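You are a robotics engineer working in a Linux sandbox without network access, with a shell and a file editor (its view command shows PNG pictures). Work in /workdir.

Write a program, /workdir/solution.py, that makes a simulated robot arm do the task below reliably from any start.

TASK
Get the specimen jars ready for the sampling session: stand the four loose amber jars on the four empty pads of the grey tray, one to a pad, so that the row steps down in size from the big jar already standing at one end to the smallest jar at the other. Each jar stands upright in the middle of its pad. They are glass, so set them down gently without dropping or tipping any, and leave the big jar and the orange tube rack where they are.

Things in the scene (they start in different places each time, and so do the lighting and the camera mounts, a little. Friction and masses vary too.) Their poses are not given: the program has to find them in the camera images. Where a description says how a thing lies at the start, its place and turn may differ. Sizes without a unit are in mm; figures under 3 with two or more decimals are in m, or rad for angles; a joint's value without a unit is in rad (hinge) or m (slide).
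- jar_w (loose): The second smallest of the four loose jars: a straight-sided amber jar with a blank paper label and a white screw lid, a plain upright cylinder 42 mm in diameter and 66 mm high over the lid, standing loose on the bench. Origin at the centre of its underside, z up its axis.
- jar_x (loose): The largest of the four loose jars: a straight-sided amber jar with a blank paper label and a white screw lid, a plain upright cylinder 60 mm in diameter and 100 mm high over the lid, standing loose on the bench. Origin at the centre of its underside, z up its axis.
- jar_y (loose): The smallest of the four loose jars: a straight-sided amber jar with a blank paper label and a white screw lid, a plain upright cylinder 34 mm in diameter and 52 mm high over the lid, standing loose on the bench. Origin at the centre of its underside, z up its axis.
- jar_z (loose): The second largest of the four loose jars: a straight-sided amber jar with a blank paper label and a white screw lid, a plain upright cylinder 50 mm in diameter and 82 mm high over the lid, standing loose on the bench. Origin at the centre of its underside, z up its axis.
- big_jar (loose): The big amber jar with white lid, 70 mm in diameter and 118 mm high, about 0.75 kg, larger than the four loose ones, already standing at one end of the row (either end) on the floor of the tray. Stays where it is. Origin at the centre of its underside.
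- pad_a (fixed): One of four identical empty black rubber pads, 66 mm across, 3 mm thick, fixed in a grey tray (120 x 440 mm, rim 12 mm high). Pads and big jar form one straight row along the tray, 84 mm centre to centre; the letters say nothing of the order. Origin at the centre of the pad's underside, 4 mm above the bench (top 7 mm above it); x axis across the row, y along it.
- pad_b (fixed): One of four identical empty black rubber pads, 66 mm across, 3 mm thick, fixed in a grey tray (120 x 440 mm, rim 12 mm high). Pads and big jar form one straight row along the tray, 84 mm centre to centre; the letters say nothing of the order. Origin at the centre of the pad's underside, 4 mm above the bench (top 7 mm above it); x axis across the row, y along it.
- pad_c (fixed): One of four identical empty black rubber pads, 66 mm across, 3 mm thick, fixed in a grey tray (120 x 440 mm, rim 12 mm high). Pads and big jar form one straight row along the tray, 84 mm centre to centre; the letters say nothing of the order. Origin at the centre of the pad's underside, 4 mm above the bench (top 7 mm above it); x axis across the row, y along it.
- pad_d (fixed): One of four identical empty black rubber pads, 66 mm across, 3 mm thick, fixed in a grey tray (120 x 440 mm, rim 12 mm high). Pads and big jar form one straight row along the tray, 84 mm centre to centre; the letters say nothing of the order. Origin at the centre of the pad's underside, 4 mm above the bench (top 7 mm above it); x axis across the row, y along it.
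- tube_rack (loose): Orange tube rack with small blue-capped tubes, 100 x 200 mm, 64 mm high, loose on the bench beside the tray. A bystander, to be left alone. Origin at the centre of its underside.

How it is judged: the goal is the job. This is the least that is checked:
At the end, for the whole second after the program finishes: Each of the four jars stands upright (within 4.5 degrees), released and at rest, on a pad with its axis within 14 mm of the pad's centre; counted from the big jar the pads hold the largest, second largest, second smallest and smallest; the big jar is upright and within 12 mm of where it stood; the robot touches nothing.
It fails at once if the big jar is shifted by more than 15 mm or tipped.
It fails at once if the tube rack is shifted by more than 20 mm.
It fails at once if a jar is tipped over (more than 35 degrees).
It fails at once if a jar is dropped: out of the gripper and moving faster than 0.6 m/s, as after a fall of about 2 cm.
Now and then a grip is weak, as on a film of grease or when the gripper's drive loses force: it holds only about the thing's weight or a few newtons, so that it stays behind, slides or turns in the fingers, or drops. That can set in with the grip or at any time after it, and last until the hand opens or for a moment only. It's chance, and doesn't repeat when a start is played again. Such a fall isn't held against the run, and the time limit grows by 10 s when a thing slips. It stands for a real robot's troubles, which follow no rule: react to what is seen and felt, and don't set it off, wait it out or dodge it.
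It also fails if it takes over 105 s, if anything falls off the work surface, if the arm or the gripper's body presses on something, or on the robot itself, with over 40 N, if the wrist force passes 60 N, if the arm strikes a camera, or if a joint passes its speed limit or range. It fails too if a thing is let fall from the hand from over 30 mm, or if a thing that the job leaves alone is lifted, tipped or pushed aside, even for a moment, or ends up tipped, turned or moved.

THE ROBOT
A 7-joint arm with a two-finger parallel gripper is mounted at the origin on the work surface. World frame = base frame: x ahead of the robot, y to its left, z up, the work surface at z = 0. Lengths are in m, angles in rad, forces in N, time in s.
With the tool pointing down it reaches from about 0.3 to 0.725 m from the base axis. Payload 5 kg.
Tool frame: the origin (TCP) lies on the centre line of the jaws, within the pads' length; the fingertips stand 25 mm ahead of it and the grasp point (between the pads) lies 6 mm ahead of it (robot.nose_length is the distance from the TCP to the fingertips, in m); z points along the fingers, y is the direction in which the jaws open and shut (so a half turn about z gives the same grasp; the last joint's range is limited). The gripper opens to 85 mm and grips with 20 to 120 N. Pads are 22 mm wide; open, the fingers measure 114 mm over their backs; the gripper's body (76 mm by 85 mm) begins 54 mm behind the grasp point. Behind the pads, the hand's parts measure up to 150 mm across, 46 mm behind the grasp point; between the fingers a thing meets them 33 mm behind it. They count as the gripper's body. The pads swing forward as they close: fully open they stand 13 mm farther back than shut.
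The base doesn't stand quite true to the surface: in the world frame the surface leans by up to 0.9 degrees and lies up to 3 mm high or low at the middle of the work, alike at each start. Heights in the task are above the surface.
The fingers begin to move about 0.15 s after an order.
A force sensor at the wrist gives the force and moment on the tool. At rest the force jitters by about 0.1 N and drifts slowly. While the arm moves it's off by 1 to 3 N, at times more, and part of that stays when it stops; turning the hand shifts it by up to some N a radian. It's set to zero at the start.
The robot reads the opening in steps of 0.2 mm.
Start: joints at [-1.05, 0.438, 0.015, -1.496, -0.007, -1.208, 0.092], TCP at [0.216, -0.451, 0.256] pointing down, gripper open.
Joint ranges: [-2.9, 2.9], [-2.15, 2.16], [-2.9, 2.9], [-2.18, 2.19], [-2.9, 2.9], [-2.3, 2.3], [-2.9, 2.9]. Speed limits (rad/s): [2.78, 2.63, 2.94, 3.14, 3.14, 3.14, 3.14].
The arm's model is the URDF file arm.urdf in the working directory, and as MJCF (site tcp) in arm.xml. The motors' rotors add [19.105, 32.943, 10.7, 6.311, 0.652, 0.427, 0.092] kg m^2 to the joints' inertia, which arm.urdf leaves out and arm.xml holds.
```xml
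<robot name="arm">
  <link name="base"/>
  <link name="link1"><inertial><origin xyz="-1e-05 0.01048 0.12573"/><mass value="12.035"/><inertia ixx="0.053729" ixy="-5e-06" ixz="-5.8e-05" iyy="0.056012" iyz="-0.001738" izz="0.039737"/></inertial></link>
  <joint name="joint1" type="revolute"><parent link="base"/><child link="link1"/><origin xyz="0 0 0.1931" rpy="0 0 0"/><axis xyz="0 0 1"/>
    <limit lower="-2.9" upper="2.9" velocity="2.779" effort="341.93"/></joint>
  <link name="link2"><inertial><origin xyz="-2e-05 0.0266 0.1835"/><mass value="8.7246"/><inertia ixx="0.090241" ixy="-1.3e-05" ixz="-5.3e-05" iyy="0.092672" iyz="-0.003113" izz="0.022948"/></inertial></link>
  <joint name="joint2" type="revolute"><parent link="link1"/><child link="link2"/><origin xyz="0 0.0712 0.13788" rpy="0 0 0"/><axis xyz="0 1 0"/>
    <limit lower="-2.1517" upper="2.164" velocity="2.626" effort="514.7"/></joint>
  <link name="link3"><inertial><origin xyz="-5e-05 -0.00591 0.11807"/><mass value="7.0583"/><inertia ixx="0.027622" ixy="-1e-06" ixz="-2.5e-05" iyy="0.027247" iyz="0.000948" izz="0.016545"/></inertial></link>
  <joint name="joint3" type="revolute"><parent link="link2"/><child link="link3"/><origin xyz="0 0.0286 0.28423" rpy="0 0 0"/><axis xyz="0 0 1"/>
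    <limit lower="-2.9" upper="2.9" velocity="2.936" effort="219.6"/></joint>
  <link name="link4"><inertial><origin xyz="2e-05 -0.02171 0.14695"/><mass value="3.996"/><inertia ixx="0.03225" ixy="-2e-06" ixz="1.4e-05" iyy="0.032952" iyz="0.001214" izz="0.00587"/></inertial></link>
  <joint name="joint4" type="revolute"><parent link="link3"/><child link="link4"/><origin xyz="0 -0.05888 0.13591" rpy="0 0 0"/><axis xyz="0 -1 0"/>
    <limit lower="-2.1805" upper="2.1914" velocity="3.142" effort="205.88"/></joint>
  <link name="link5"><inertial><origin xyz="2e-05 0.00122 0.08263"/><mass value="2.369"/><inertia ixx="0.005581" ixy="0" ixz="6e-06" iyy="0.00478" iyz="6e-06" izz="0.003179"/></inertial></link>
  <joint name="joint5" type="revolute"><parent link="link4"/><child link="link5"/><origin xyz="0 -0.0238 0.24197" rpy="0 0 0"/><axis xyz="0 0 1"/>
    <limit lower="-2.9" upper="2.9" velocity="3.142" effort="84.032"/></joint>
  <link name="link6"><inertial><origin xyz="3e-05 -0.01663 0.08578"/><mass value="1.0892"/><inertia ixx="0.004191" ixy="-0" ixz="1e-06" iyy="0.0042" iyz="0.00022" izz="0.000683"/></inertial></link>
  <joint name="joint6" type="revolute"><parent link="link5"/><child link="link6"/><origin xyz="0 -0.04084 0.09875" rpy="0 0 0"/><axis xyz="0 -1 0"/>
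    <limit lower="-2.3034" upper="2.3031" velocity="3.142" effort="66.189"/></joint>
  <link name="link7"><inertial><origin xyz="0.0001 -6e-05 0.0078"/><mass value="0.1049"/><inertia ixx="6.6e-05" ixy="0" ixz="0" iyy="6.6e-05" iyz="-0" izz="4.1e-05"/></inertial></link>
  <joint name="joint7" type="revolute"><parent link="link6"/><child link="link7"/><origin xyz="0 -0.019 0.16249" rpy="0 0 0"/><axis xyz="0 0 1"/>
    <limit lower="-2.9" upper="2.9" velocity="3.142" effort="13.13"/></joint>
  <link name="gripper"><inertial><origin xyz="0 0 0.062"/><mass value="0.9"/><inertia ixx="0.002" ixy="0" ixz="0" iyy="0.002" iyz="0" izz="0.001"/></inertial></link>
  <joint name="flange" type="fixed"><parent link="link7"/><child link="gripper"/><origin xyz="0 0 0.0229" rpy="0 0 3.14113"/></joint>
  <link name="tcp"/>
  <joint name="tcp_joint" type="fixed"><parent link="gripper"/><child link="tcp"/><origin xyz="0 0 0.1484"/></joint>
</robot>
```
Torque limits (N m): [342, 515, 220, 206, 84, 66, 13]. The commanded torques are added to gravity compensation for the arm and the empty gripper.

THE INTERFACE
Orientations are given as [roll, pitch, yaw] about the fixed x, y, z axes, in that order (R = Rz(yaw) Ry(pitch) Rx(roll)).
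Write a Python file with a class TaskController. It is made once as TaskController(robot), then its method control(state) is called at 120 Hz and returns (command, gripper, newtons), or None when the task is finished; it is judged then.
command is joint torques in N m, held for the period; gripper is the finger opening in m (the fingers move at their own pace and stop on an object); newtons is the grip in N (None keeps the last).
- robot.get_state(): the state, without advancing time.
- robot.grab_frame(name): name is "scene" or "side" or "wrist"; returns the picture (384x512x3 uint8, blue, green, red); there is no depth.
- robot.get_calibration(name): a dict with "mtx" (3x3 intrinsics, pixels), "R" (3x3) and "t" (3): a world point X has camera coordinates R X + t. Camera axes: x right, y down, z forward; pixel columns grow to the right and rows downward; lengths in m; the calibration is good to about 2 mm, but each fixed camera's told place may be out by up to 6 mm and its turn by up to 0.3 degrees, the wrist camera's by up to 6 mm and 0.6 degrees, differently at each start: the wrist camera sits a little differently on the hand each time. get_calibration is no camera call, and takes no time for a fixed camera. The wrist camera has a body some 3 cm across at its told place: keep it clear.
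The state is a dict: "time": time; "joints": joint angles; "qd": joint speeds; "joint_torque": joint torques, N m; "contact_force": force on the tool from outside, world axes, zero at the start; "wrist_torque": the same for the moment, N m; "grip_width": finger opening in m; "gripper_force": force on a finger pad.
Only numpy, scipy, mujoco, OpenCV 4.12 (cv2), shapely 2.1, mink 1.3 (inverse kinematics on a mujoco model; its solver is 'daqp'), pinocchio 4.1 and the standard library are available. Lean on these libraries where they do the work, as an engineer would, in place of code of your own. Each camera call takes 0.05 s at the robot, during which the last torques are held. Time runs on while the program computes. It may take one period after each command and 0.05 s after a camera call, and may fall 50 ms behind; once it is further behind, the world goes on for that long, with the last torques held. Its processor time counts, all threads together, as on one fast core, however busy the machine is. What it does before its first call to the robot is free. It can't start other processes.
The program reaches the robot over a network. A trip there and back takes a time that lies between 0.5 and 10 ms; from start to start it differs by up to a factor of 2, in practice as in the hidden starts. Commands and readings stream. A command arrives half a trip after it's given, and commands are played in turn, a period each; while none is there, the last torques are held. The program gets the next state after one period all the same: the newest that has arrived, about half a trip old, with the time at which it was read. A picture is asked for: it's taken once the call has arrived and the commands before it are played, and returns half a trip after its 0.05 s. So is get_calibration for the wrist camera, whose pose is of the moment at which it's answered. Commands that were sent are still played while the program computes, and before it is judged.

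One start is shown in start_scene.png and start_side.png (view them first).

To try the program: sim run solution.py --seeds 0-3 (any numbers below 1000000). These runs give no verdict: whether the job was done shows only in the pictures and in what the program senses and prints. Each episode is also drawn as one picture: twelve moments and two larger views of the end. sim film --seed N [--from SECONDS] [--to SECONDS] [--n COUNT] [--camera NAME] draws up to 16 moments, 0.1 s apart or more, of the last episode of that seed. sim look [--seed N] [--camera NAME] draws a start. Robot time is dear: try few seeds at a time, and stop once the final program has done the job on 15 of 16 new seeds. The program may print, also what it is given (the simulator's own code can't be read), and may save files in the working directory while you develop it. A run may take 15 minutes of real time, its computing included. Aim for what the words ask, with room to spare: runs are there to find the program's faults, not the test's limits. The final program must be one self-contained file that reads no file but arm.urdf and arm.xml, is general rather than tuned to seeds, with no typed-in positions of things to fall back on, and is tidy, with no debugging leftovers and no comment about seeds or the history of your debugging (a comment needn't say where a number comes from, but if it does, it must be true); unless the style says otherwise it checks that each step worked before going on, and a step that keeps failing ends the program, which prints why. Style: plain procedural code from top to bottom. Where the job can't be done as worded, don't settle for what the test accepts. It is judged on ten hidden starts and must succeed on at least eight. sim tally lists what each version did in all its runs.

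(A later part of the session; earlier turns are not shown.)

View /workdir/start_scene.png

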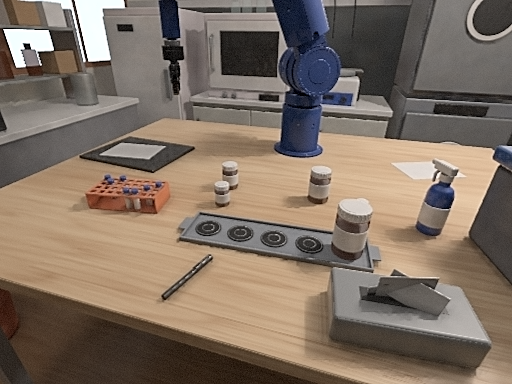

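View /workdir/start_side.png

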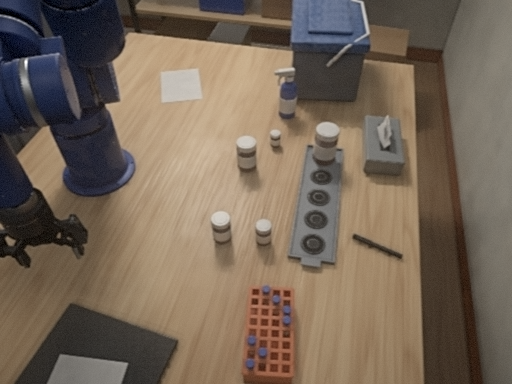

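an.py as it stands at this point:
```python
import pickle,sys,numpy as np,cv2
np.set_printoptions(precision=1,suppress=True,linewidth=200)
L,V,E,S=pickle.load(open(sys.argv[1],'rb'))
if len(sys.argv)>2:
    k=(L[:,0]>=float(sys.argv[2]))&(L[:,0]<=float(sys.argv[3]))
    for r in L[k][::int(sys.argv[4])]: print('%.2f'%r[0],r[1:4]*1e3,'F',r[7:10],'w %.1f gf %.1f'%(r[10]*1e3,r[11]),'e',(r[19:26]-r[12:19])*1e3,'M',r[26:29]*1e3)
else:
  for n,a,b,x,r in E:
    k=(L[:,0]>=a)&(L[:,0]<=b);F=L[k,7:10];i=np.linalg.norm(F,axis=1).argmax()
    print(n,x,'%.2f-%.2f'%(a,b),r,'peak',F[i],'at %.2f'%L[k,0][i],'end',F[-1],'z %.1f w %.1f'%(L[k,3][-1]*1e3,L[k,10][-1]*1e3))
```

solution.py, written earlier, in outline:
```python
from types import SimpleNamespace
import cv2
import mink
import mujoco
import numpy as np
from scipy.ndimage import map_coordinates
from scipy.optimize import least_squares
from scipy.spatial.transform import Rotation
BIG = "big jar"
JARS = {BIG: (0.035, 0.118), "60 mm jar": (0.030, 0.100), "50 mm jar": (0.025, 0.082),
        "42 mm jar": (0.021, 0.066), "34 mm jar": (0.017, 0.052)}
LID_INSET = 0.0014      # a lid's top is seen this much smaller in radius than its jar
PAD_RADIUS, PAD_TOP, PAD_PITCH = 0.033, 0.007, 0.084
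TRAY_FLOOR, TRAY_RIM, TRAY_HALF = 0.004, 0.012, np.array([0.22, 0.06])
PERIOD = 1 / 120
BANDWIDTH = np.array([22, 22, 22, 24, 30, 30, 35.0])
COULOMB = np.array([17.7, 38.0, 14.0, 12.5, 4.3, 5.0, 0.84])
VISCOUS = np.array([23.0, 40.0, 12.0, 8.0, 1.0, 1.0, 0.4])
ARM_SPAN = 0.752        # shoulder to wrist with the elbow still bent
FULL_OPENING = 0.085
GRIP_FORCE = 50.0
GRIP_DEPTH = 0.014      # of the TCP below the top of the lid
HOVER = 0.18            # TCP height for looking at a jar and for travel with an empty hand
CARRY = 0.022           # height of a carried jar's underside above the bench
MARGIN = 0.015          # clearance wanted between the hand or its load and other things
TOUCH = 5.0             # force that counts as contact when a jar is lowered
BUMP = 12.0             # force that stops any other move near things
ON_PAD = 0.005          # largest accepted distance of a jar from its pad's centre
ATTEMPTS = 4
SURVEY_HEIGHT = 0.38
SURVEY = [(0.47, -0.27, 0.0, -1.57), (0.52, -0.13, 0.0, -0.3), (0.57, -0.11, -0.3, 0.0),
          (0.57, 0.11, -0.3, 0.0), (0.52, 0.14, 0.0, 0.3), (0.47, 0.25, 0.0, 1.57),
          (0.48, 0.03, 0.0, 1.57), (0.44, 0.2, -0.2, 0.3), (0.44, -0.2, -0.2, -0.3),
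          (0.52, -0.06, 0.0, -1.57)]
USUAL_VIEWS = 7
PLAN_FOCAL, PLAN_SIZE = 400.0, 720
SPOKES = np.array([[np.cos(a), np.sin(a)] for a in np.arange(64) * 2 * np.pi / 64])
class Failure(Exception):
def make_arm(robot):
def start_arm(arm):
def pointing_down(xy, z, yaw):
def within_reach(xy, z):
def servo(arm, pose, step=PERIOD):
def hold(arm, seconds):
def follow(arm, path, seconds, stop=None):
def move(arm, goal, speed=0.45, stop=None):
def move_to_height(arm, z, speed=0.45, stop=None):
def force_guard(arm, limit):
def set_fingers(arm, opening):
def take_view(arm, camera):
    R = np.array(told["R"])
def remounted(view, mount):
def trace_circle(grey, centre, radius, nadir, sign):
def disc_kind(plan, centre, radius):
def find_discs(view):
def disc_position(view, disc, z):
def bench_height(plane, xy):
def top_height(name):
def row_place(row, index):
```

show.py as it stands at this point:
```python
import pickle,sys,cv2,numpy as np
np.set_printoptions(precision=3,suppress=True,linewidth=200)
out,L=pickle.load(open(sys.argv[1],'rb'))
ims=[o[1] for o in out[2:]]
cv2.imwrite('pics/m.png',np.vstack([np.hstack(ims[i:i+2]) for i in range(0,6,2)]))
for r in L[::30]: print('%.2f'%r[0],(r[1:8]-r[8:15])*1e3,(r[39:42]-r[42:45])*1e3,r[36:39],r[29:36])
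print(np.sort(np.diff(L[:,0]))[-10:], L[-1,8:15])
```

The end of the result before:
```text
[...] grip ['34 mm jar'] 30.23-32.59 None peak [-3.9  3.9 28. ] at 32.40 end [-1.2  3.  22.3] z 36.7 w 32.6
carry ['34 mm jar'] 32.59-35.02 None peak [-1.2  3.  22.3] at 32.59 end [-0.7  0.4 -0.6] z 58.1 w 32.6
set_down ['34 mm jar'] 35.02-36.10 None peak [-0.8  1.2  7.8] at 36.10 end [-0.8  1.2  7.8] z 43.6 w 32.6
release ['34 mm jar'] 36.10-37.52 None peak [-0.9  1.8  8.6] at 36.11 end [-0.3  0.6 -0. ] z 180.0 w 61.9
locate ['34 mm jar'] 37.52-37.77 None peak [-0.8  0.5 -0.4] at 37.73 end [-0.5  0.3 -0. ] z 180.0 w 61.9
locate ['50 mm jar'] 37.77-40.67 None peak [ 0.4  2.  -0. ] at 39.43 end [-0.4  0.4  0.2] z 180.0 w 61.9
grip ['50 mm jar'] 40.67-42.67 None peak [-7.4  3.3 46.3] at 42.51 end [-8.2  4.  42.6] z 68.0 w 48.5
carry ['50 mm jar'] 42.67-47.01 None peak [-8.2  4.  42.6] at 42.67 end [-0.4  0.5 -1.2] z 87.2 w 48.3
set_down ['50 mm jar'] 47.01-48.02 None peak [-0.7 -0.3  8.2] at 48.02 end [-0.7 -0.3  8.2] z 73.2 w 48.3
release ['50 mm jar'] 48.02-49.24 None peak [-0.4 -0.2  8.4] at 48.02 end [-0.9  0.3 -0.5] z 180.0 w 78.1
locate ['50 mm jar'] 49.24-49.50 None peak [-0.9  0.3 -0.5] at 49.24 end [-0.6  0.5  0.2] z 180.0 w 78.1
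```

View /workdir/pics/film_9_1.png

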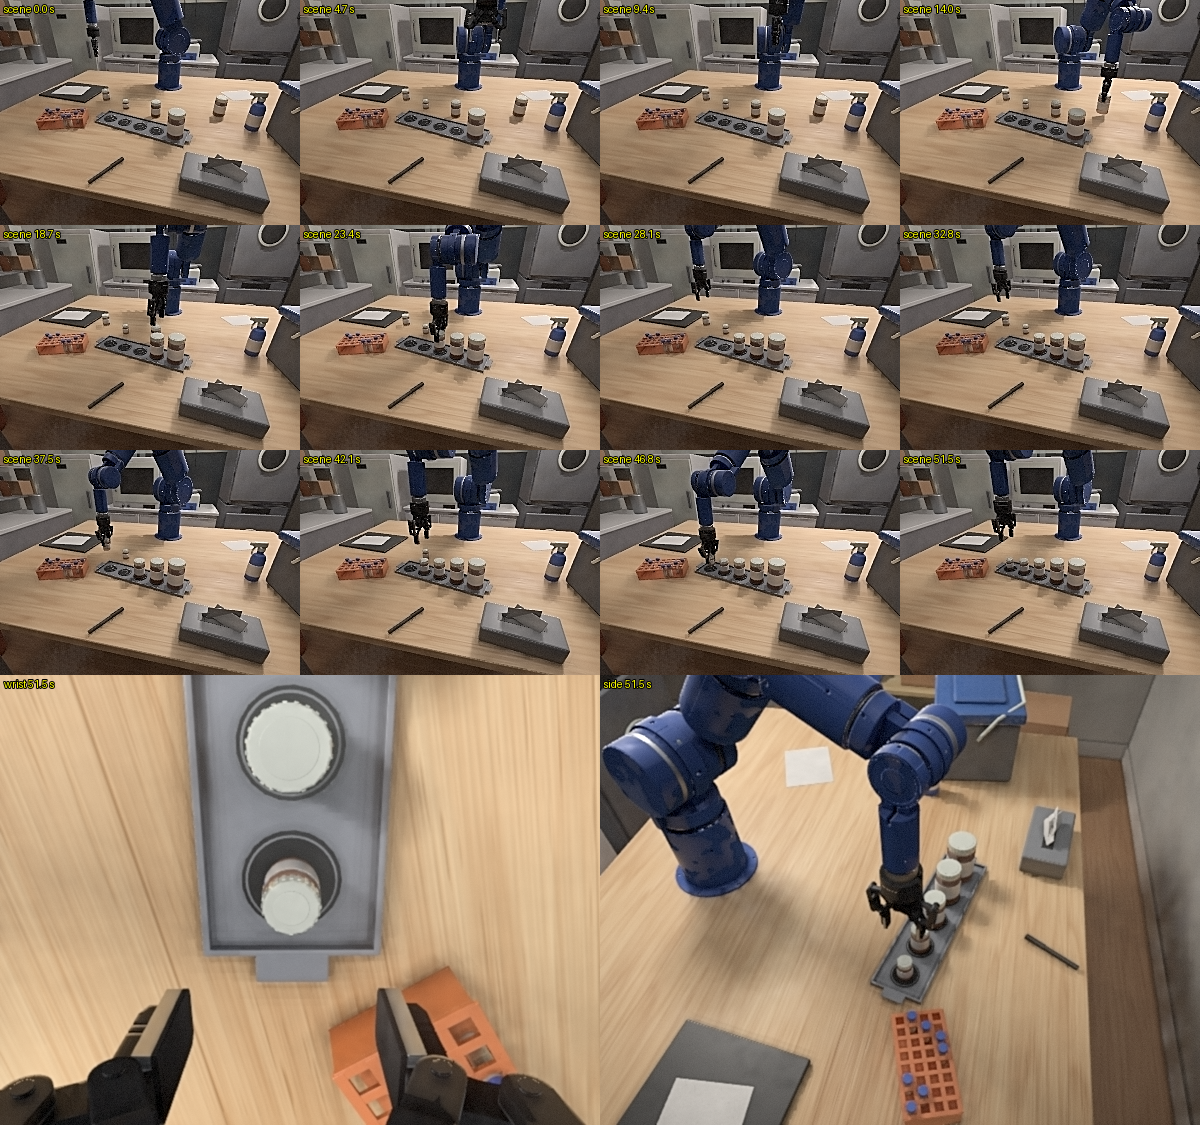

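```bash
cd /workdir; python3 an.py r/138987829.pkl 12.0 12.9 3; echo;  python3 an.py r/138987829.pkl 29.6 31.7 3; python3 - <<'E'
import pickle,cv2,numpy as np
L,V,E,S=pickle.load(open('r/138987829.pkl','rb'))
ims=[]
for t,c,v,p in V[9:]:
    im=v.image.copy();cv2.putText(im,'%.2f'%t,(5,25),0,.8,(0,0,255),2);ims.append(cv2.resize(im,None,fx=.75,fy=.75))
ims=ims[:20]
cv2.imwrite('pics/m.png',np.vstack([np.hstack(ims[i:i+5]) for i in range(0,20,5)]))
E
```

View /workdir/pics/m.png

```text
12.00 [394.1 313.5  85.1] F [-0.4  1.6 -0.1] w 85.0 gf 0.0 e [-0.2  0.4  0.2 -0.4  0.5  0.3  0.9] M [20.4 -5.9 27.2]
12.03 [394.1 313.5  85.1] F [-0.5  1.8 -0. ] w 85.0 gf 0.0 e [-0.2  0.4  0.2 -0.4  0.5  0.3  0.9] M [ 9.1  0.8 29.8]
12.05 [394.1 313.5  85.1] F [-0.7  1.8  0.1] w 85.0 gf 0.0 e [-0.2  0.4  0.3 -0.4  0.5  0.3  0.9] M [ 9.1 15.2 17.8]
12.07 [394.1 313.5  85.1] F [-0.7  1.9 -0. ] w 85.0 gf 0.0 e [-0.2  0.4  0.3 -0.4  0.5  0.3  0.9] M [10.5 -3.7 32.1]
12.10 [394.1 313.5  85.1] F [-0.6  2.  -0.1] w 85.0 gf 0.0 e [-0.2  0.4  0.2 -0.4  0.5  0.3  0.9] M [ 9.9  5.4 18.9]
12.12 [394.1 313.5  85.1] F [-0.3  1.8 -0.2] w 83.6 gf 0.0 e [-0.2  0.4  0.3 -0.4  0.5  0.3  0.9] M [-1.5 -0.3 21.3]
12.15 [394.1 313.5  85.1] F [-0.7  1.9 -0.2] w 80.6 gf 0.0 e [-0.2  0.4  0.2 -0.4  0.5  0.3  0.8] M [ 6.3  7.7 20.8]
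12.18 [394.1 313.5  85.1] F [-0.8  1.8  0. ] w 77.2 gf 0.0 e [-0.2  0.4  0.3 -0.4  0.5  0.3  0.9] M [14.2  1.2 25.1]
12.20 [394.1 313.5  85.1] F [-0.5  2.  -0.3] w 73.9 gf 0.0 e [-0.2  0.4  0.3 -0.4  0.5  0.3  0.9] M [ 8.7  4.6 15.7]
12.22 [394.1 313.5  85.1] F [-0.5  1.7  0.2] w 70.5 gf 0.0 e [-0.2  0.4  0.3 -0.4  0.5  0.3  0.9] M [ 4.7  2.2 25.5]
12.25 [394.1 313.5  85.1] F [-0.4  2.   0.1] w 67.0 gf 0.0 e [-0.2  0.4  0.2 -0.4  0.5  0.3  0.9] M [ 9.1 -3.3 27.2]
12.28 [394.1 313.5  85.1] F [-0.5  1.8 -0. ] w 63.5 gf 0.0 e [-0.2  0.4  0.3 -0.4  0.5  0.3  0.9] M [10.7 -7.6 19.3]
12.30 [394.1 313.5  85.1] F [3.7 0.6 4.9] w 59.8 gf 2.8 e [-0.2  0.4  0.3 -0.4  0.6  0.2  0.9] M [-251.4 -872.6   23.1]
12.32 [394.1 313.5  85.1] F [-8.7 -2.4 44.6] w 58.4 gf 46.5 e [-0.3  0.7  0.4 -0.5  0.6  0.6  0.9] M [-662.3 1536.4   30.8]
12.35 [394.1 313.5  85.1] F [-9.4 -1.1 48.7] w 58.4 gf 46.7 e [-0.3  0.7  0.3 -0.6  0.5  0.6  0.9] M [-411.3 1859.4   57.8]
12.38 [394.1 313.5  85.1] F [-9.3 -1.7 50.2] w 58.4 gf 46.8 e [-0.3  0.7  0.3 -0.6  0.6  0.6  0.9] M [-590.9 1843.5   38.4]
12.40 [394.1 313.5  85.1] F [-9.2 -1.8 50. ] w 58.4 gf 46.8 e [-0.3  0.7  0.3 -0.6  0.5  0.6  0.9] M [-602.3 1826.3   48.8]
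12.43 [394.1 313.5  85.1] F [-9.4 -1.5 50. ] w 58.4 gf 46.8 e [-0.3  0.7  0.3 -0.6  0.5  0.6  0.9] M [-571.  1853.5   46. ]
12.45 [394.1 313.5  85.1] F [-9.2 -1.7 50. ] w 58.4 gf 46.8 e [-0.3  0.7  0.3 -0.6  0.6  0.6  0.9] M [-587.8 1838.5   47. ]
12.47 [394.1 313.5  85.1] F [-9.4 -1.6 50. ] w 58.4 gf 46.8 e [-0.3  0.7  0.3 -0.6  0.6  0.6  0.9] M [-593.6 1837.5   46.5]
12.50 [394.1 313.5  85.1] F [-9.2 -1.4 49.8] w 58.4 gf 46.8 e [-0.3  0.7  0.3 -0.6  0.5  0.6  0.9] M [-579.4 1841.5   43.8]
12.58 [394.1 313.5  85.1] F [-9.3 -1.5 49.7] w 58.4 gf 46.8 e [-0.2  0.6  0.3 -0.6  0.6  0.5  0.9] M [-591.7 1848.5   41.3]
12.61 [394.1 313.5  85.6] F [-2.7  3.4 39.2] w 58.4 gf 45.8 e [-0.3  0.2  0.3 -0.5  0.6  0.2  0.9] M [260.9 444.6  35.7]
12.63 [394.1 313.5  86.7] F [-1.3  1.7 -2.9] w 58.0 gf 54.7 e [-0.2 -0.4  0.2 -0.   0.5 -0.7  0.8] M [-10.3  77.   20.5]
12.66 [394.1 313.5  88.4] F [ 0.2  2.8 -2. ] w 58.0 gf 53.9 e [-0.2 -0.7  0.2  0.3  0.6 -1.3  0.7] M [118.7 -99.1  28.8]
12.68 [394.1 313.5  90.7] F [-1.   1.8 -2.9] w 58.0 gf 53.9 e [-0.2 -0.7  0.2  0.6  0.7 -0.8  0.6] M [ 3.  42.7 18.8]
12.71 [394.1 313.5  93.5] F [-0.7  1.4 -1.1] w 58.0 gf 53.9 e [-0.2 -0.5  0.3  0.7  0.9 -0.4  0.5] M [ 0.3  8.1 23.6]
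12.73 [394.1 313.5  96.5] F [-1.   1.4 -1.3] w 58.0 gf 53.9 e [-0.3 -0.4  0.3  0.7  1.1 -0.3  0.4] M [-3.8 23.9 23.5]
12.76 [394.1 313.5  99.4] F [-1.   1.9 -0.4] w 58.0 gf 53.9 e [-0.3 -0.3  0.3  0.7  1.2 -0.4  0.3] M [22.9  5.9 25.4]
12.78 [394.1 313.5 102.1] F [-0.9  1.9 -0.5] w 58.0 gf 53.9 e [-0.3 -0.3  0.3  0.6  1.4 -0.4  0.1] M [ 5.4 12.6 30. ]
12.81 [394.1 313.5 104.3] F [-0.6  2.2 -0.5] w 58.0 gf 53.9 e [-0.3 -0.4  0.3  0.6  1.5 -0.6  0. ] M [11.3 -6.1 32.5]
12.83 [394.1 313.5 105.8] F [-0.4  2.  -0.3] w 58.0 gf 53.9 e [-0.3 -0.5  0.3  0.7  1.6 -0.8 -0. ] M [22.4  5.8 18.3]
12.86 [394.1 313.5 106.7] F [-0.6  2.1 -0.4] w 58.0 gf 53.9 e [-0.3 -0.8  0.3  0.8  1.7 -0.9 -0.1] M [13.3  7.5 20.9]
12.88 [394.1 313.5 107. ] F [-0.3  2.  -0.7] w 58.0 gf 53.9 e [-0.3 -1.1  0.3  0.9  1.7 -1.2 -0.1] M [16.7  1.5 33.5]

29.60 [ 344.2 -352.8   53.7] F [-0.7  2.   0.2] w 65.4 gf 0.0 e [ 0.4  0.3 -0.2 -0.6 -3.6  0.3  1.7] M [11.3 -1.2 35.1]
29.62 [ 344.2 -352.8   53.7] F [-0.5  2.2 -0.1] w 61.9 gf 0.0 e [ 0.4  0.3 -0.3 -0.6 -3.4  0.3  1.6] M [33.6  4.2 31.8]
29.65 [ 344.2 -352.8   53.7] F [-0.7  1.9 -0.1] w 58.2 gf 0.0 e [ 0.4  0.3 -0.2 -0.7 -2.5  0.3  1.6] M [ 8.6  6.5 34.5]
29.68 [ 344.2 -352.8   53.7] F [-0.6  1.8 -0.1] w 54.5 gf 0.0 e [ 0.4  0.3 -0.2 -0.6 -1.8  0.3  1.7] M [ 2.1  8.  17.6]
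29.70 [ 344.2 -352.8   53.7] F [-0.6  2.  -0.2] w 50.8 gf 0.0 e [ 0.4  0.3 -0.2 -0.6 -1.4  0.3  1.6] M [15.9  2.6 23.3]
29.73 [ 344.2 -352.8   53.7] F [-0.6  2.   0.1] w 46.9 gf 0.0 e [ 0.4  0.3 -0.3 -0.6 -1.2  0.3  1.7] M [18.8  4.3 29.5]
29.75 [ 344.2 -352.8   53.7] F [-0.5  2.   0.1] w 43.2 gf 0.0 e [ 0.4  0.3 -0.2 -0.6 -1.1  0.3  1.7] M [14.4  8.8 28.1]
29.77 [ 344.2 -352.8   53.7] F [-3.8  7.7 26.3] w 40.7 gf 47.4 e [ 0.4  0.6 -0.2 -0.8 -0.9  0.5  1.6] M [1111.4  776.    10.4]
29.80 [ 344.2 -352.8   53.7] F [-0.7  9.1 37.7] w 40.7 gf 48.3 e [ 0.4  0.5 -0.2 -0.8 -0.6  0.5  1.6] M [1386.4  213.8  -10.1]
29.82 [ 344.2 -352.8   53.7] F [-0.6  9.1 36. ] w 40.7 gf 48.0 e [ 0.4  0.5 -0.2 -0.8 -0.6  0.5  1.6] M [1380.3  231.   -18.4]
29.85 [ 344.2 -352.8   53.7] F [-0.4  9.2 35.4] w 40.7 gf 48.0 e [ 0.4  0.5 -0.2 -0.8 -0.5  0.5  1.6] M [1379.1  194.8  -19.2]
29.88 [ 344.2 -352.8   53.7] F [-0.6  9.2 35.4] w 40.7 gf 48.0 e [ 0.4  0.5 -0.2 -0.8 -0.6  0.5  1.6] M [1378.8  181.8  -12.7]
29.90 [ 344.2 -352.8   53.7] F [-0.6  9.3 35.5] w 40.7 gf 48.0 e [ 0.4  0.5 -0.2 -0.8 -0.6  0.5  1.6] M [1376.4  193.2   -7.9]
29.93 [ 344.2 -352.8   53.7] F [-0.9  8.9 35.6] w 40.7 gf 48.0 e [ 0.4  0.5 -0.2 -0.8 -0.5  0.5  1.7] M [1344.1  225.3  -13.7]
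29.95 [ 344.2 -352.8   53.7] F [-2.1  7.4 34.6] w 40.7 gf 48.0 e [ 0.3  0.5 -0.2 -0.8 -0.5  0.5  1.6] M [1005.7  534.3  -22. ]
30.04 [ 344.2 -352.8   53.8] F [-0.2  1.8 -0.3] w 41.3 gf 20.0 e [ 0.2  0.3 -0.2 -0.6 -0.5  0.3  1.7] M [-14.4 -25.2  31.6]
30.07 [ 344.2 -352.8   54.3] F [-0.8  2.1 -1.3] w 41.6 gf 8.2 e [ 0.2 -0.3 -0.3 -0.5 -0.5 -0.4  1.6] M [27.9 19.3 29.4]
30.09 [ 344.2 -352.8   55.3] F [-0.2  1.8 -2. ] w 41.8 gf 6.0 e [ 0.2 -0.8 -0.3 -0.1 -0.5 -1.2  1.6] M [-20.2 -48.4  33.4]
30.12 [ 344.2 -352.8   57.1] F [-0.9  2.2 -1.7] w 41.8 gf 4.3 e [ 0.2 -0.8 -0.3  0.5 -0.4 -1.1  1.5] M [12.2  6.8 27.8]
30.14 [ 344.2 -352.8   59.4] F [-0.7  2.2 -1.4] w 41.8 gf 4.0 e [ 0.2 -0.6 -0.3  0.9 -0.2 -0.7  1.4] M [27.   2.4 28.6]
30.17 [ 344.2 -352.8   62.2] F [-0.7  2.2 -1.2] w 41.8 gf 3.5 e [ 0.2 -0.3 -0.2  1.1 -0.  -0.5  1.2] M [18.7  4.1 26.9]
30.19 [ 344.2 -352.8   65.2] F [-1.1  2.2 -0.6] w 41.8 gf 3.0 e [ 0.2 -0.  -0.2  1.1  0.2 -0.4  1. ] M [  3.8 -11.3  23.6]
30.22 [ 344.2 -352.8   68.1] F [-0.3  2.2  0.1] w 41.8 gf 2.4 e [ 0.2  0.1 -0.2  1.   0.4 -0.4  0.8] M [ 14.3 -30.   21.8]
30.24 [ 344.2 -352.8   70.8] F [-0.3  2.4  0.6] w 41.8 gf 1.8 e [ 0.2  0.1 -0.2  0.9  0.6 -0.5  0.7] M [  1.1 -44.4  29.2]
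30.27 [ 344.2 -352.8   72.9] F [-0.3  1.9  0.9] w 41.6 gf 2.0 e [ 0.2  0.  -0.2  0.9  0.8 -0.7  0.5] M [14.  -6.1 32.3]
30.29 [ 344.2 -352.8   74.5] F [-0.3  1.7  1.4] w 41.6 gf 2.5 e [ 0.2 -0.2 -0.2  0.9  0.9 -0.8  0.5] M [  3.4 -30.3  27.8]
30.32 [ 344.2 -352.8   75.4] F [-0.5  2.   0.8] w 41.1 gf 3.2 e [ 0.2 -0.6 -0.2  0.9  1.  -1.   0.4] M [  8.6 -14.8  28.9]
30.34 [ 344.2 -352.8   75.7] F [-1.6  2.3  6.2] w 40.4 gf 7.7 e [ 0.2 -0.9 -0.2  1.   1.  -1.2  0.4] M [15.3 86.1 23.4]
30.37 [ 344.2 -352.8   75.7] F [-1.   1.8  7.1] w 40.4 gf 7.6 e [ 0.2 -1.1 -0.2  1.   1.  -1.3  0.4] M [-64.1 -16.3  22.4]
30.39 [ 344.2 -352.8   75.7] F [-1.2  1.9  6.5] w 40.4 gf 7.3 e [ 0.2 -1.1 -0.2  1.   1.  -1.3  0.4] M [-30.9  -1.3  19.8]
30.42 [ 344.2 -352.8   75.7] F [-1.   2.   6.8] w 40.4 gf 7.4 e [ 0.2 -1.1 -0.2  1.   1.  -1.3  0.4] M [-37.4 -18.4  20.4]
30.44 [ 344.2 -352.8   75.7] F [-0.8  1.9  6.3] w 40.7 gf 6.3 e [ 0.2 -1.1 -0.2  1.1  1.  -1.3  0.4] M [-38.9 -13.8  28.3]
30.47 [ 344.2 -352.8   75.7] F [-0.7  2.1  5.4] w 40.9 gf 4.4 e [ 0.2 -1.1 -0.2  1.   1.  -1.3  0.4] M [-31.9 -31.6  24.6]
30.56 [ 344.2 -352.8   75.7] F [-0.9  2.   5.5] w 40.9 gf 4.4 e [ 0.2 -1.1 -0.2  1.   1.  -1.3  0.4] M [-10.2 -35.8  28. ]
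30.58 [ 344.3 -352.8   75.7] F [-0.8  2.1  5.9] w 40.9 gf 4.3 e [ 0.2 -1.1 -0.2  1.   1.  -1.3  0.4] M [-14.7 -26.8  30.4]
30.61 [ 344.3 -352.8   75.7] F [-1.2  1.9  5.6] w 40.9 gf 4.1 e [ 0.1 -1.1 -0.2  1.1  1.  -1.3  0. ] M [-73.8  -3.8  23.5]
30.63 [ 344.4 -352.7   75.7] F [-0.8  1.3  5. ] w 40.9 gf 3.9 e [-0.2 -1.1 -0.2  1.1  1.  -1.3 -2.1] M [-80.   14.4  20. ]
30.66 [ 344.6 -352.6   75.7] F [-1.2  1.7  4.6] w 40.9 gf 4.0 e [-0.6 -1.  -0.2  1.3  1.  -1.4 -4.6] M [-66.3  39.1  22.1]
30.68 [ 344.9 -352.4   75.7] F [-1.5  2.4  3.7] w 40.9 gf 3.7 e [-1.1 -0.9 -0.2  1.4  1.  -1.5 -6.1] M [-19.  108.   20.2]
30.71 [ 345.2 -352.2   75.7] F [-2.   2.1  2.3] w 41.1 gf 3.4 e [-1.4 -0.8 -0.2  1.2  1.  -1.6 -6.6] M [ 16.9 192.   22.1]
30.73 [ 345.7 -351.9   75.7] F [-1.4  2.3  0.6] w 41.1 gf 1.4 e [-1.5 -0.6 -0.2  0.9  1.  -1.8 -6.6] M [ 17.9 108.5  32. ]
30.76 [ 346.3 -351.5   75.7] F [-1.5  2.  -0.2] w 40.9 gf 0.9 e [-1.6 -0.4 -0.2  0.5  1.  -2.  -6.3] M [ 34.3 118.5  27.9]
30.78 [ 347.1 -351.    75.7] F [-1.4  1.9  2.4] w 40.4 gf 1.0 e [-1.6 -0.1 -0.2  0.2  1.  -2.4 -5.9] M [19.9 89.3 14.4]
30.81 [ 348.  -350.4   75.7] F [-0.7  0.5  1.4] w 40.0 gf 2.5 e [-1.6  0.3 -0.2 -0.1  1.  -1.9 -5.4] M [-74.3  61.4  27.9]
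30.83 [ 349.1 -349.7   75.7] F [-1.1  1.4  0.3] w 40.0 gf 2.0 e [-1.5  0.5 -0.2 -0.2  1.  -0.5 -5. ] M [-0.1 77.1 24. ]
30.86 [ 350.4 -348.8   75.7] F [-1.4  1.7  0.2] w 40.0 gf 2.0 e [-1.4  0.6 -0.2 -0.3  1.   0.4 -4.6] M [-3.1 94.4 28.6]
30.88 [ 351.8 -347.9   75.6] F [-1.2  1.8  0.5] w 39.7 gf 2.4 e [-1.3  0.6 -0.2 -0.3  1.   0.9 -4.3] M [-12.9  87.8  28.5]
30.91 [ 353.4 -346.9   75.6] F [-8.3 -0.1 32.6] w 38.6 gf 33.0 e [-1.2  0.6 -0.1 -0.5  1.3  1.4 -4. ] M [-788.  1883.4  -22.2]
30.93 [ 354.6 -346.1   75.6] F [-6.5 -2.9 24.5] w 38.1 gf 48.6 e [-1.6  0.6 -0.1 -1.   1.8  2.5 -4.3] M [-996.1 1285.9   -2.3]
30.96 [ 355.1 -345.7   75.6] F [ 0.1  2.2 11.2] w 38.1 gf 48.8 e [-1.9  0.6 -0.3 -1.3  1.8  2.7 -3.8] M [-157.9  363.1   20. ]
30.98 [ 355.1 -345.7   75.6] F [ 2.3  4.4 12.8] w 38.1 gf 48.9 e [-1.2  0.6 -0.3 -1.3  1.8  2.6 -3.6] M [ 471.  -568.9   63.9]
31.01 [ 355.1 -345.7   75.6] F [ 1.   3.  12.6] w 38.1 gf 48.9 e [-0.6  0.6 -0.1 -1.3  1.8  2.6 -3.6] M [ 322.8 -507.2   37.4]
31.03 [ 355.1 -345.7   75.6] F [ 0.   3.3 12.1] w 38.1 gf 48.9 e [-0.8  0.6 -0.2 -1.3  1.8  2.6 -3.6] M [120.2  -9.7  24. ]
31.06 [ 355.1 -345.7   75.6] F [ 0.9  3.7 12.5] w 38.1 gf 48.9 e [-0.7  0.6 -0.2 -1.3  1.8  2.6 -3.6] M [ 341.  -376.4   46.8]
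31.08 [ 355.1 -345.7   75.6] F [ 0.7  4.1 12.1] w 38.1 gf 48.9 e [-0.7  0.6 -0.2 -1.3  1.8  2.6 -3.6] M [ 298.2 -232.9   27.4]
31.11 [ 355.1 -345.7   75.6] F [ 0.9  4.1 12. ] w 38.1 gf 48.9 e [-0.7  0.6 -0.2 -1.3  1.8  2.6 -3.6] M [ 333.8 -282.4   39.7]
31.13 [ 355.1 -345.7   75.6] F [ 0.9  4.1 12.4] w 38.1 gf 48.9 e [-0.7  0.6 -0.2 -1.3  1.8  2.6 -3.6] M [ 328.9 -281.7   35.3]
31.16 [ 355.1 -345.7   75.6] F [ 0.9  3.9 12. ] w 38.1 gf 48.9 e [-0.7  0.6 -0.2 -1.3  1.8  2.6 -3.6] M [ 324.8 -263.8   33.7]
31.18 [ 355.1 -345.7   75.5] F [ 1.   4.1 12.3] w 38.1 gf 48.9 e [-0.7  0.7 -0.2 -1.3  1.8  2.8 -3.6] M [ 325.3 -281.5   45.3]
31.21 [ 355.1 -345.7   75.3] F [ 0.9  4.5 14.6] w 38.1 gf 49.0 e [-0.7  0.9 -0.2 -1.4  1.8  3.1 -3.6] M [ 364.4 -283.1   28.9]
31.23 [ 355.1 -345.7   75.2] F [-3.3  9.5 41.2] w 38.1 gf 51.6 e [-0.8  0.9 -0.2 -1.6  1.8  3.  -3.6] M [1239.1  656.6   -1.7]
31.26 [ 355.1 -345.7   75.2] F [-3.2  9.2 40. ] w 38.1 gf 51.7 e [-0.7  0.8 -0.2 -1.5  1.8  3.  -3.6] M [1171.7  584.2    8.4]
31.28 [ 355.1 -345.7   75.2] F [-3.2  9.3 43.2] w 38.1 gf 52.0 e [-0.7  0.8 -0.2 -1.6  1.8  3.  -3.6] M [1231.4  614.4    8.4]
31.31 [ 355.1 -345.7   75.2] F [-3.3  9.3 42.6] w 38.1 gf 51.9 e [-0.8  0.8 -0.2 -1.6  1.8  3.  -3.6] M [1219.2  637.8   -5.5]
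31.33 [ 355.1 -345.7   75.2] F [-3.1  9.6 42.1] w 38.1 gf 51.9 e [-0.7  0.8 -0.2 -1.5  1.8  3.  -3.6] M [1228.2  621.    -0.3]
31.36 [ 355.1 -345.7   75.2] F [-3.2  9.4 42.6] w 38.1 gf 51.9 e [-0.7  0.8 -0.2 -1.6  1.8  3.  -3.6] M [1223.   642.4    1.5]
31.38 [ 355.1 -345.7   75.2] F [-3.   9.1 42.4] w 38.1 gf 51.9 e [-0.8  0.8 -0.2 -1.6  1.8  3.  -3.6] M [1218.8  628.     0.4]
31.41 [ 355.1 -345.7   75.2] F [-0.2  3.7 10.2] w 39.5 gf 9.9 e [-0.7  0.6 -0.2 -1.4  1.8  2.8 -3.6] M [362.3  -8.8  26.9]
31.43 [ 355.1 -345.7   75.2] F [-1.1  2.1  0.1] w 43.0 gf 0.0 e [-0.7  0.5 -0.2 -1.4  1.7  2.8 -3.6] M [44.1 39.7 26.2]
31.46 [ 355.1 -345.7   75.2] F [-0.4  2.2  0.6] w 46.4 gf 0.0 e [-0.7  0.6 -0.2 -1.4  1.8  2.7 -3.6] M [18.5 -8.5 30.3]
31.48 [ 355.1 -345.7   75.2] F [-0.7  2.1  0.4] w 50.1 gf 0.0 e [-0.7  0.5 -0.2 -1.4  1.8  2.8 -3.6] M [ 8.3  4.7 17.3]
31.51 [ 355.1 -345.7   75.2] F [-0.7  2.   0.2] w 53.8 gf 0.0 e [-0.7  0.6 -0.2 -1.4  1.8  2.8 -3.6] M [27.5 -0.5 23.6]
31.53 [ 355.1 -345.7   75.2] F [-0.7  1.9  0.2] w 57.5 gf 0.0 e [-0.7  0.6 -0.2 -1.4  1.8  2.8 -3.6] M [ 6.5  0.9 32.4]
31.56 [ 355.1 -345.7   75.2] F [-0.3  1.9  0.3] w 61.2 gf 0.0 e [-0.7  0.6 -0.2 -1.4  1.8  2.8 -3.6] M [ 6.4 -3.4 26.3]
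31.58 [ 355.1 -345.7   75.2] F [-0.6  1.8  0.1] w 64.7 gf 0.0 e [-0.7  0.6 -0.2 -1.1  1.8  2.8 -3.6] M [ 6.3 -6.4 26. ]
31.61 [ 355.1 -345.7   75.2] F [-0.8  1.8  0.2] w 68.1 gf 0.0 e [-0.7  0.5 -0.2 -0.9  1.8  2.7 -3.6] M [16.  10.5 17.8]
31.63 [ 355.1 -345.7   75.2] F [-0.6  2.1  0.3] w 69.8 gf 0.0 e [-0.7  0.6 -0.2 -0.7  1.8  2.8 -3.6] M [15.9  0.8 27.3]
31.66 [ 355.1 -345.7   75.2] F [-0.6  1.8 -0. ] w 70.0 gf 0.0 e [-0.7  0.5 -0.2 -0.6  1.8  2.8 -3.6] M [16.1  4.8 20.7]
31.68 [ 355.1 -345.7   75.2] F [-0.7  2.   0.1] w 70.0 gf 0.0 e [-0.7  0.6 -0.3 -0.5  1.8  2.8 -3.6] M [16.   4.6 26.2]
```

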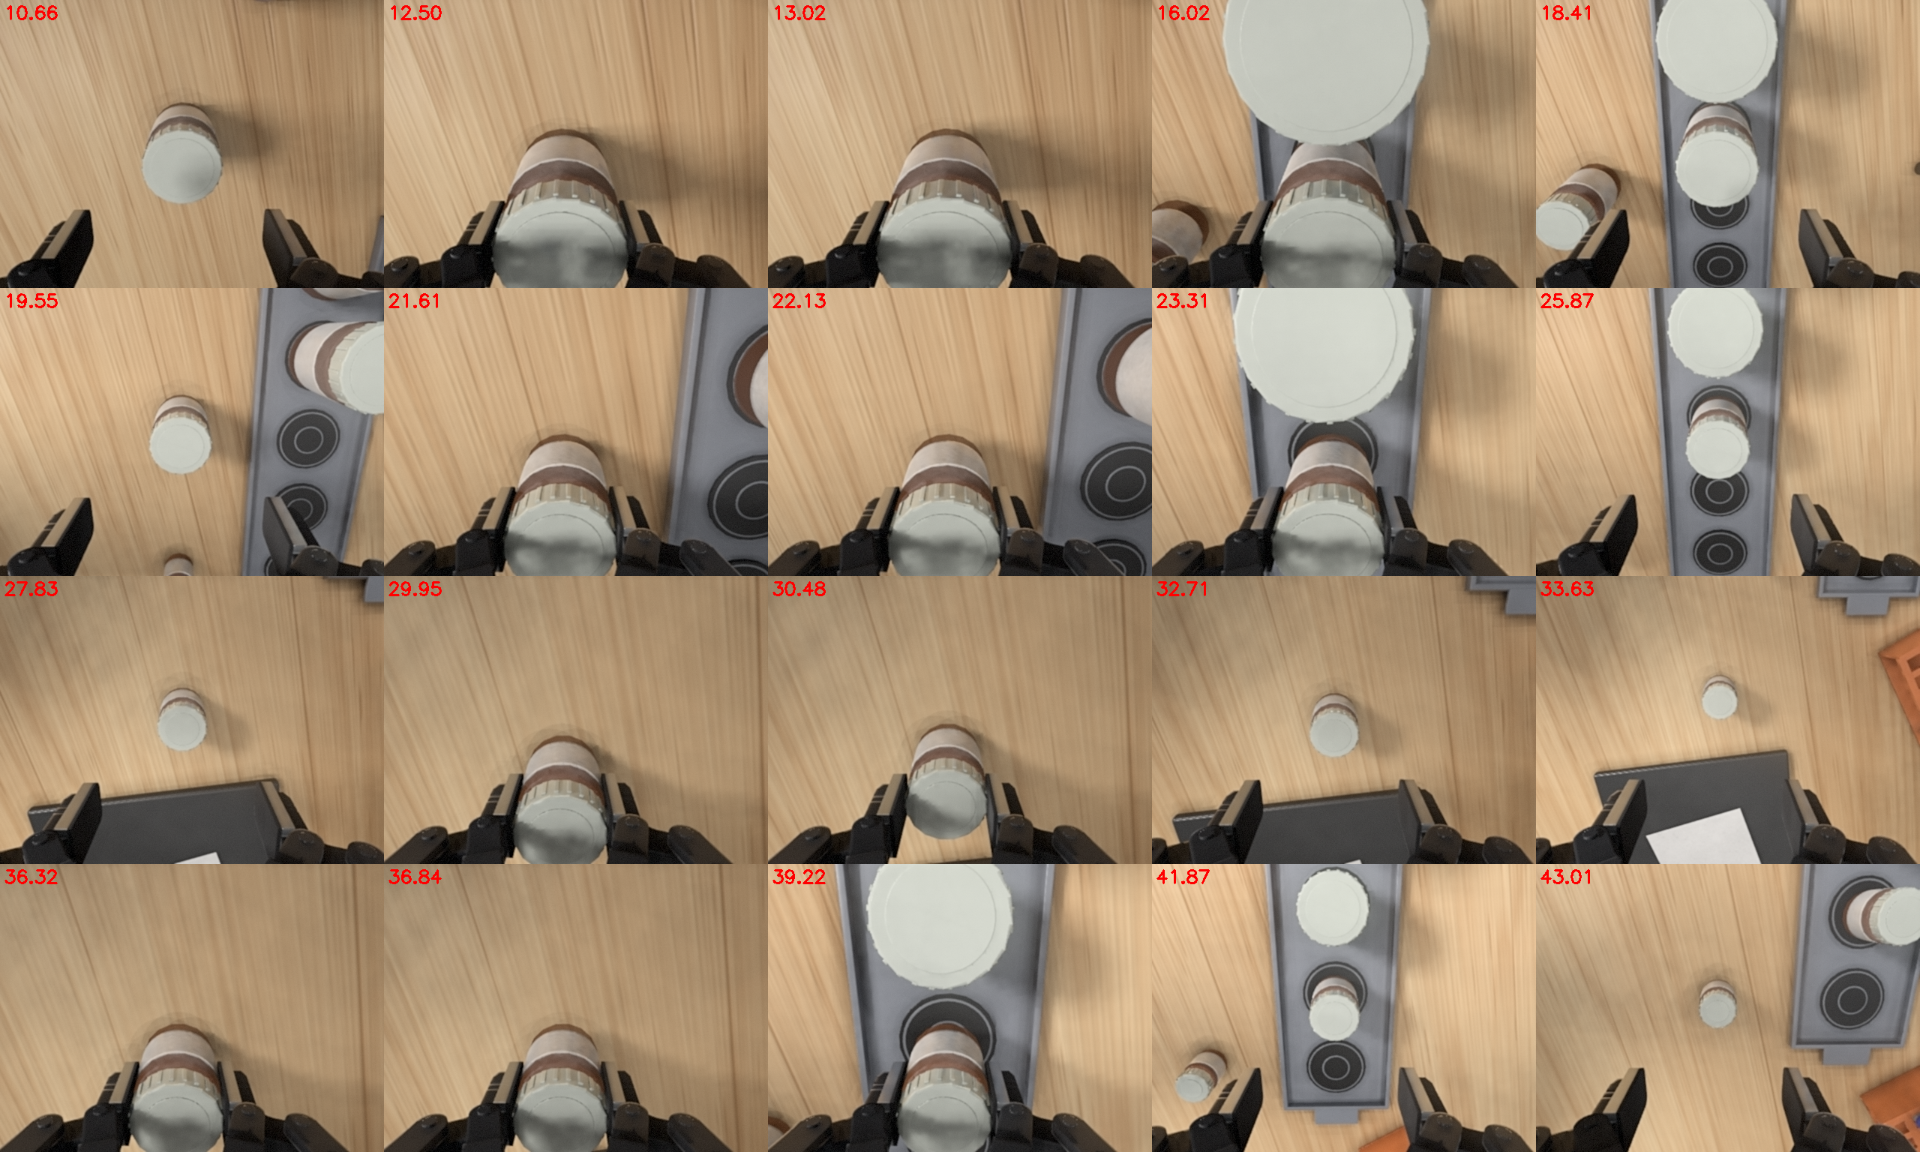

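```bash
cd /workdir; cat > miss.py <<'E'
import pickle,sys,glob
import solution
from solution import *
np.set_printoptions(precision=2,suppress=True,linewidth=200)
tc,dk=trace_circle,disc_kind
def t2(*a):
    r=tc(*a);print('   trace',a[1],a[2],a[4],'->',r);return r
def d2(*a):
    r=dk(*a);print('  kind',a[1],a[2],r);return r
solution.trace_circle=t2;solution.disc_kind=d2
for f,T in (('r/138987829.pkl',32.71),('r/138942271.pkl',10.2)):
    L,V,E,S=pickle.load(open(f,'rb'));sc=pickle.loads(S[0])
    t,c,v,p=min(V,key=lambda x:abs(x[0]-T));print(t,p);print(find_discs(remounted(v,sc.mount)))
E
python3 miss.py
```

```text
32.7083 [ 0.36 -0.35  0.18  3.14  0.    1.35]
  kind [378.  211.5] 77.67296 -1
   trace [378.  211.5] 77.67296 -1 -> (array([382.91, 210.52]), np.float64(74.93449842258012), 0.0)
  kind [328.5 357. ] 81.277626 0
  kind [351. 384.] 40.329205 1
   trace [351. 384.] 40.329205 1 -> (array([354.67, 380.79]), np.float64(34.575301437129966), np.float64(0.6153846153846154))
  kind [399. 207.] 75.26958 -1
   trace [399. 207.] 75.26958 -1 -> (array([398.4 , 204.84]), np.float64(75.40257644407325), 0.0)
  kind [357.  388.5] 49.547432 0
  kind [385.5 196.5] 72.21796 -1
   trace [385.5 196.5] 72.21796 -1 -> (array([386.59, 200.69]), np.float64(70.47462773620092), 0.0)
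  kind [616.5 510. ] 22.254477 1
   trace [616.5 510. ] 22.254477 1 -> (array([618.56, 510.62]), np.float64(22.056443685517756), np.float64(0.5277777777777778))
  kind [480.  154.5] 39.061153 -1
   trace [480.  154.5] 39.061153 -1 -> (array([478.72, 151.55]), np.float64(38.58728295025753), np.float64(0.46875))
  kind [357. 552.] 42.861603 0
  kind [471.  148.5] 44.357822 -1
   trace [471.  148.5] 44.357822 -1 -> (array([473.8 , 148.86]), np.float64(44.08551256322107), np.float64(0.265625))
  kind [ 91.5 271.5] 28.893291 -1
   trace [ 91.5 271.5] 28.893291 -1 -> (array([ 94.61, 273.36]), np.float64(30.334158439745526), 0.0)
  kind [628.5 501. ] 25.863861 1
   trace [628.5 501. ] 25.863861 1 -> (array([628.5, 501. ], dtype=float32), np.float32(25.863861), 0.0)
  kind [360.  409.5] 30.059174 0
  kind [619.5 499.5] 20.28009 1
   trace [619.5 499.5] 20.28009 1 -> (array([617.74, 501.53]), np.float64(22.5641629355725), np.float64(0.4166666666666667))
  kind [141. 321.] 27.639992 0
  kind [573. 120.] 29.067255 -1
   trace [573. 120.] 29.067255 -1 -> (array([570.26, 119.17]), np.float64(27.77799261827843), np.float64(0.28125))
  kind [132.  229.5] 42.26678 -1
   trace [132.  229.5] 42.26678 -1 -> (array([132.43, 229.83]), np.float64(42.772998991799376), np.float64(0.25))
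  kind [133.5 321. ] 29.900522 0
  kind [ 94.5 280.5] 28.679062 -1
   trace [ 94.5 280.5] 28.679062 -1 -> (array([ 92.66, 279.5 ]), np.float64(25.909284327814863), np.float64(0.28125))
  kind [588. 510.] 17.080254 0
  kind [423. 294.] 17.105478 0
  kind [178.5 304.5] 16.73533 0
  kind [568.5 129. ] 22.11139 -1
   trace [568.5 129. ] 22.11139 -1 -> (array([566.65, 126.66]), np.float64(22.970268959925132), np.float64(0.234375))
  kind [459. 240.] 21.470322 0
  kind [207. 318.] 19.214125 -1
   trace [207. 318.] 19.214125 -1 -> (array([210.59, 321.75]), np.float64(16.35568944781005), np.float64(0.25))
  kind [ 27. 249.] 16.581581 0
  kind [148.5 279. ] 17.230034 -1
   trace [148.5 279. ] 17.230034 -1 -> (array([151.59, 276.17]), np.float64(17.79911530620095), np.float64(0.203125))
  kind [417. 288.] 15.114717 0
  kind [ 33. 255.] 13.611233 0
[]
10.25 [ 0.45 -0.13  0.18  3.14  0.    1.43]
  kind [355.5 370.5] 68.22069 1
   trace [355.5 370.5] 68.22069 1 -> (array([356.48, 361.92]), np.float64(61.43462789738741), np.float64(0.5238095238095238))
  kind [526.5 420. ] 65.46005 0
  kind [220.5 237. ] 78.95014 0
  kind [459. 522.] 71.930374 0
  kind [367.5 540. ] 48.427017 0
  kind [531. 174.] 61.130688 -1
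   trace [531. 174.] 61.130688 -1 -> (array([532.47, 174.97]), np.float64(60.47770136696698), 0.0)
  kind [631.5 184.5] 44.244377 -1
   trace [631.5 184.5] 44.244377 -1 -> (array([632.3 , 186.83]), np.float64(45.63848613449747), np.float64(0.609375))
  kind [117.  253.5] 81.271866 0
  kind [355.5 489. ] 35.24031 0
  kind [354. 561.] 33.81252 0
  kind [573. 525.] 42.673584 0
  kind [607.5 361.5] 34.48659 1
   trace [607.5 361.5] 34.48659 1 -> (array([605.61, 360.95]), np.float64(32.97577747810818), 0.0)
  kind [366. 408.] 45.594917 0
  kind [601.5 223.5] 69.78162 0
  kind [624.  202.5] 26.50883 -1
   trace [624.  202.5] 26.50883 -1 -> (array([622.41, 204.8 ]), np.float64(25.97246391937233), np.float64(0.328125))
  kind [475.5 523.5] 57.18287 0
  kind [567. 534.] 34.536514 0
  kind [601.5 187.5] 45.049133 -1
   trace [601.5 187.5] 45.049133 -1 -> (array([605.23, 187.55]), np.float64(44.30247420443874), 0.0)
  kind [607.5 202.5] 44.87894 -1
   trace [607.5 202.5] 44.87894 -1 -> (array([606.02, 199.78]), np.float64(43.08588451662785), 0.0)
  kind [574.5 246. ] 52.881184 1
   trace [574.5 246. ] 52.881184 1 -> (array([574.61, 243.14]), np.float64(48.821181847602055), 0.0)
  kind [631.5 184.5] 19.311312 -1
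   trace [631.5 184.5] 19.311312 -1 -> (array([633.14, 184.55]), np.float64(16.794231655321024), np.float64(0.984375))
  kind [516. 447.] 26.597586 1
   trace [516. 447.] 26.597586 1 -> (array([517.19, 449.23]), np.float64(25.613912274578155), np.float64(1.0))
  kind [631.5 159. ] 43.737286 -1
   trace [631.5 159. ] 43.737286 -1 -> (array([628.59, 159.11]), np.float64(41.31838749711191), 0.0)
  kind [607.5 171. ] 44.81648 -1
   trace [607.5 171. ] 44.81648 -1 -> (array([606.45, 171.38]), np.float64(44.6847476525106), 0.0)
  kind [622.5 301.5] 20.006855 -1
   trace [622.5 301.5] 20.006855 -1 -> (array([622.6 , 302.26]), np.float64(20.356590259448016), np.float64(0.296875))
  kind [550.5 252. ] 20.782743 0
  kind [519.  463.5] 36.030193 0
  kind [357. 543.] 44.963604 0
  kind [613.5 360. ] 27.04279 1
   trace [613.5 360. ] 27.04279 1 -> (array([608.99, 363.4 ]), np.float64(29.27592279323302), np.float64(0.4722222222222222))
  kind [543.  232.5] 25.31717 0
  kind [ 78. 267.] 38.65731 0
  kind [631.5 184.5] 36.6868 -1
   trace [631.5 184.5] 36.6868 -1 -> (array([633.06, 184.83]), np.float64(37.248324983412424), np.float64(0.65625))
  kind [102. 207.] 32.004807 -1
   trace [102. 207.] 32.004807 -1 -> (array([103.16, 206.41]), np.float64(30.51797592546487), 0.0)
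  kind [534. 510.] 33.761784 0
  kind [613.5 354. ] 27.613958 1
   trace [613.5 354. ] 27.613958 1 -> (array([605.61, 355.77]), np.float64(33.63597722554), 0.0)
  kind [525. 540.] 20.642185 0
  kind [ 73.5 258. ] 37.11736 0
  kind [192. 189.] 23.181768 0
  kind [192. 183.] 21.755835 0
  kind [427.5 555. ] 27.296774 0
  kind [636. 243.] 16.436321 1
   trace [636. 243.] 16.436321 1 -> (array([634.53, 244.27]), np.float64(13.07645765779944), np.float64(0.5294117647058824))
  kind [495. 405.] 27.970215 0
  kind [342. 168.] 19.31724 0
  kind [520.5 144. ] 29.610672 -1
   trace [520.5 144. ] 29.610672 -1 -> (array([519.52, 145.34]), np.float64(30.476338541401386), np.float64(0.234375))
  kind [378.  436.5] 18.863482 0
  kind [537. 195.] 18.431553 -1
   trace [537. 195.] 18.431553 -1 -> (array([535.96, 197.9 ]), np.float64(19.775079086983126), np.float64(0.265625))
  kind [534.  187.5] 18.803925 0
  kind [517.5 505.5] 18.379765 0
  kind [496.5 550.5] 20.920149 0
  kind [492. 213.] 19.46928 -1
   trace [492. 213.] 19.46928 -1 -> (array([491.08, 211.47]), np.float64(18.86923949096101), np.float64(0.328125))
  kind [576. 180.] 18.155373 1
   trace [576. 180.] 18.155373 1 -> (array([578.91, 178.66]), np.float64(17.521339635618695), np.float64(0.45454545454545453))
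  kind [631.5 159. ] 18.622036 -1
   trace [631.5 159. ] 18.622036 -1 -> (array([630.64, 161.91]), np.float64(20.978047153475924), np.float64(0.34375))
  kind [531. 492.] 17.559195 0
  kind [525.  214.5] 19.34678 0
  kind [630. 294.] 19.295567 -1
   trace [630. 294.] 19.295567 -1 -> (array([629.77, 294.42]), np.float64(17.866001564846247), np.float64(0.21875))
  kind [340.5 157.5] 15.959639 0
  kind [399. 465.] 20.625622 0
  kind [508.5 142.5] 19.586866 -1
   trace [508.5 142.5] 19.586866 -1 -> (array([509.57, 142.69]), np.float64(20.538211994501), np.float64(0.328125))
  kind [547.5 417. ] 16.378847 0
  kind [160.5 192. ] 18.487432 -1
   trace [160.5 192. ] 18.487432 -1 -> (array([158.87, 191.14]), np.float64(19.8378470317419), np.float64(0.25))
  kind [621. 459.] 17.860115 1
   trace [621. 459.] 17.860115 1 -> (array([621., 459.], dtype=float32), np.float32(17.860115), 0.0)
  kind [607.5 202.5] 17.403252 -1
   trace [607.5 202.5] 17.403252 -1 -> (array([608.27, 202.37]), np.float64(17.83736613378741), 0.0)
  kind [636. 216.] 15.488876 -1
   trace [636. 216.] 15.488876 -1 -> (array([634.5 , 218.83]), np.float64(13.718246136313667), np.float64(0.34375))
  kind [534.  250.5] 19.542898 0
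  kind [ 88.5 207. ] 24.960066 -1
   trace [ 88.5 207. ] 24.960066 -1 -> (array([ 93.61, 204.84]), np.float64(24.857617655639967), np.float64(0.265625))
  kind [550.5 478.5] 17.152246 0
  kind [ 48. 228.] 22.629116 0
  kind [505.5 148.5] 21.19411 -1
   trace [505.5 148.5] 21.19411 -1 -> (array([506.94, 147.78]), np.float64(19.06219823299626), np.float64(0.21875))
  kind [540. 222.] 15.712947 0
  kind [199.5 303. ] 16.358778 0
  kind [549. 423.] 16.137249 0
  kind [519. 261.] 15.854759 0
  kind [406.5 457.5] 17.692152 0
  kind [469.5 552. ] 18.57787 0
  kind [487.5 420. ] 21.704956 0
  kind [199.5 297. ] 18.34427 -1
   trace [199.5 297. ] 18.34427 -1 -> (array([201.54, 298.64]), np.float64(16.727113253254007), np.float64(0.359375))
  kind [544.5 477. ] 18.443954 0
  kind [544.5 243. ] 17.030447 0
  kind [637.5 117. ] 16.477104 -1
   trace [637.5 117. ] 16.477104 -1 -> (array([637.21, 117.66]), np.float64(16.740696672375734), np.float64(0.21875))
  kind [627. 273.] 15.115002 -1
   trace [627. 273.] 15.115002 -1 -> (array([630.21, 273.64]), np.float64(13.585180351327498), np.float64(0.34375))
  kind [568.5 193.5] 17.431591 1
   trace [568.5 193.5] 17.431591 1 -> (array([571.67, 190.32]), np.float64(16.02882697654669), 0.0)
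  kind [ 39. 219.] 15.000214 0
  kind [493.5 261. ] 15.210393 -1
   trace [493.5 261. ] 15.210393 -1 -> (array([491.93, 256.96]), np.float64(15.409439906892077), np.float64(0.359375))
  kind [645.  118.5] 13.356049 -1
   trace [645.  118.5] 13.356049 -1 -> (array([645.95, 116.56]), np.float64(13.607892289721555), np.float64(0.421875))
[namespace(name='34 mm jar', centre=array([517.19, 449.23]), ray=array([ 0.36, -0.16,  1.  ]), size=np.float64(0.06403478068644539))]
```

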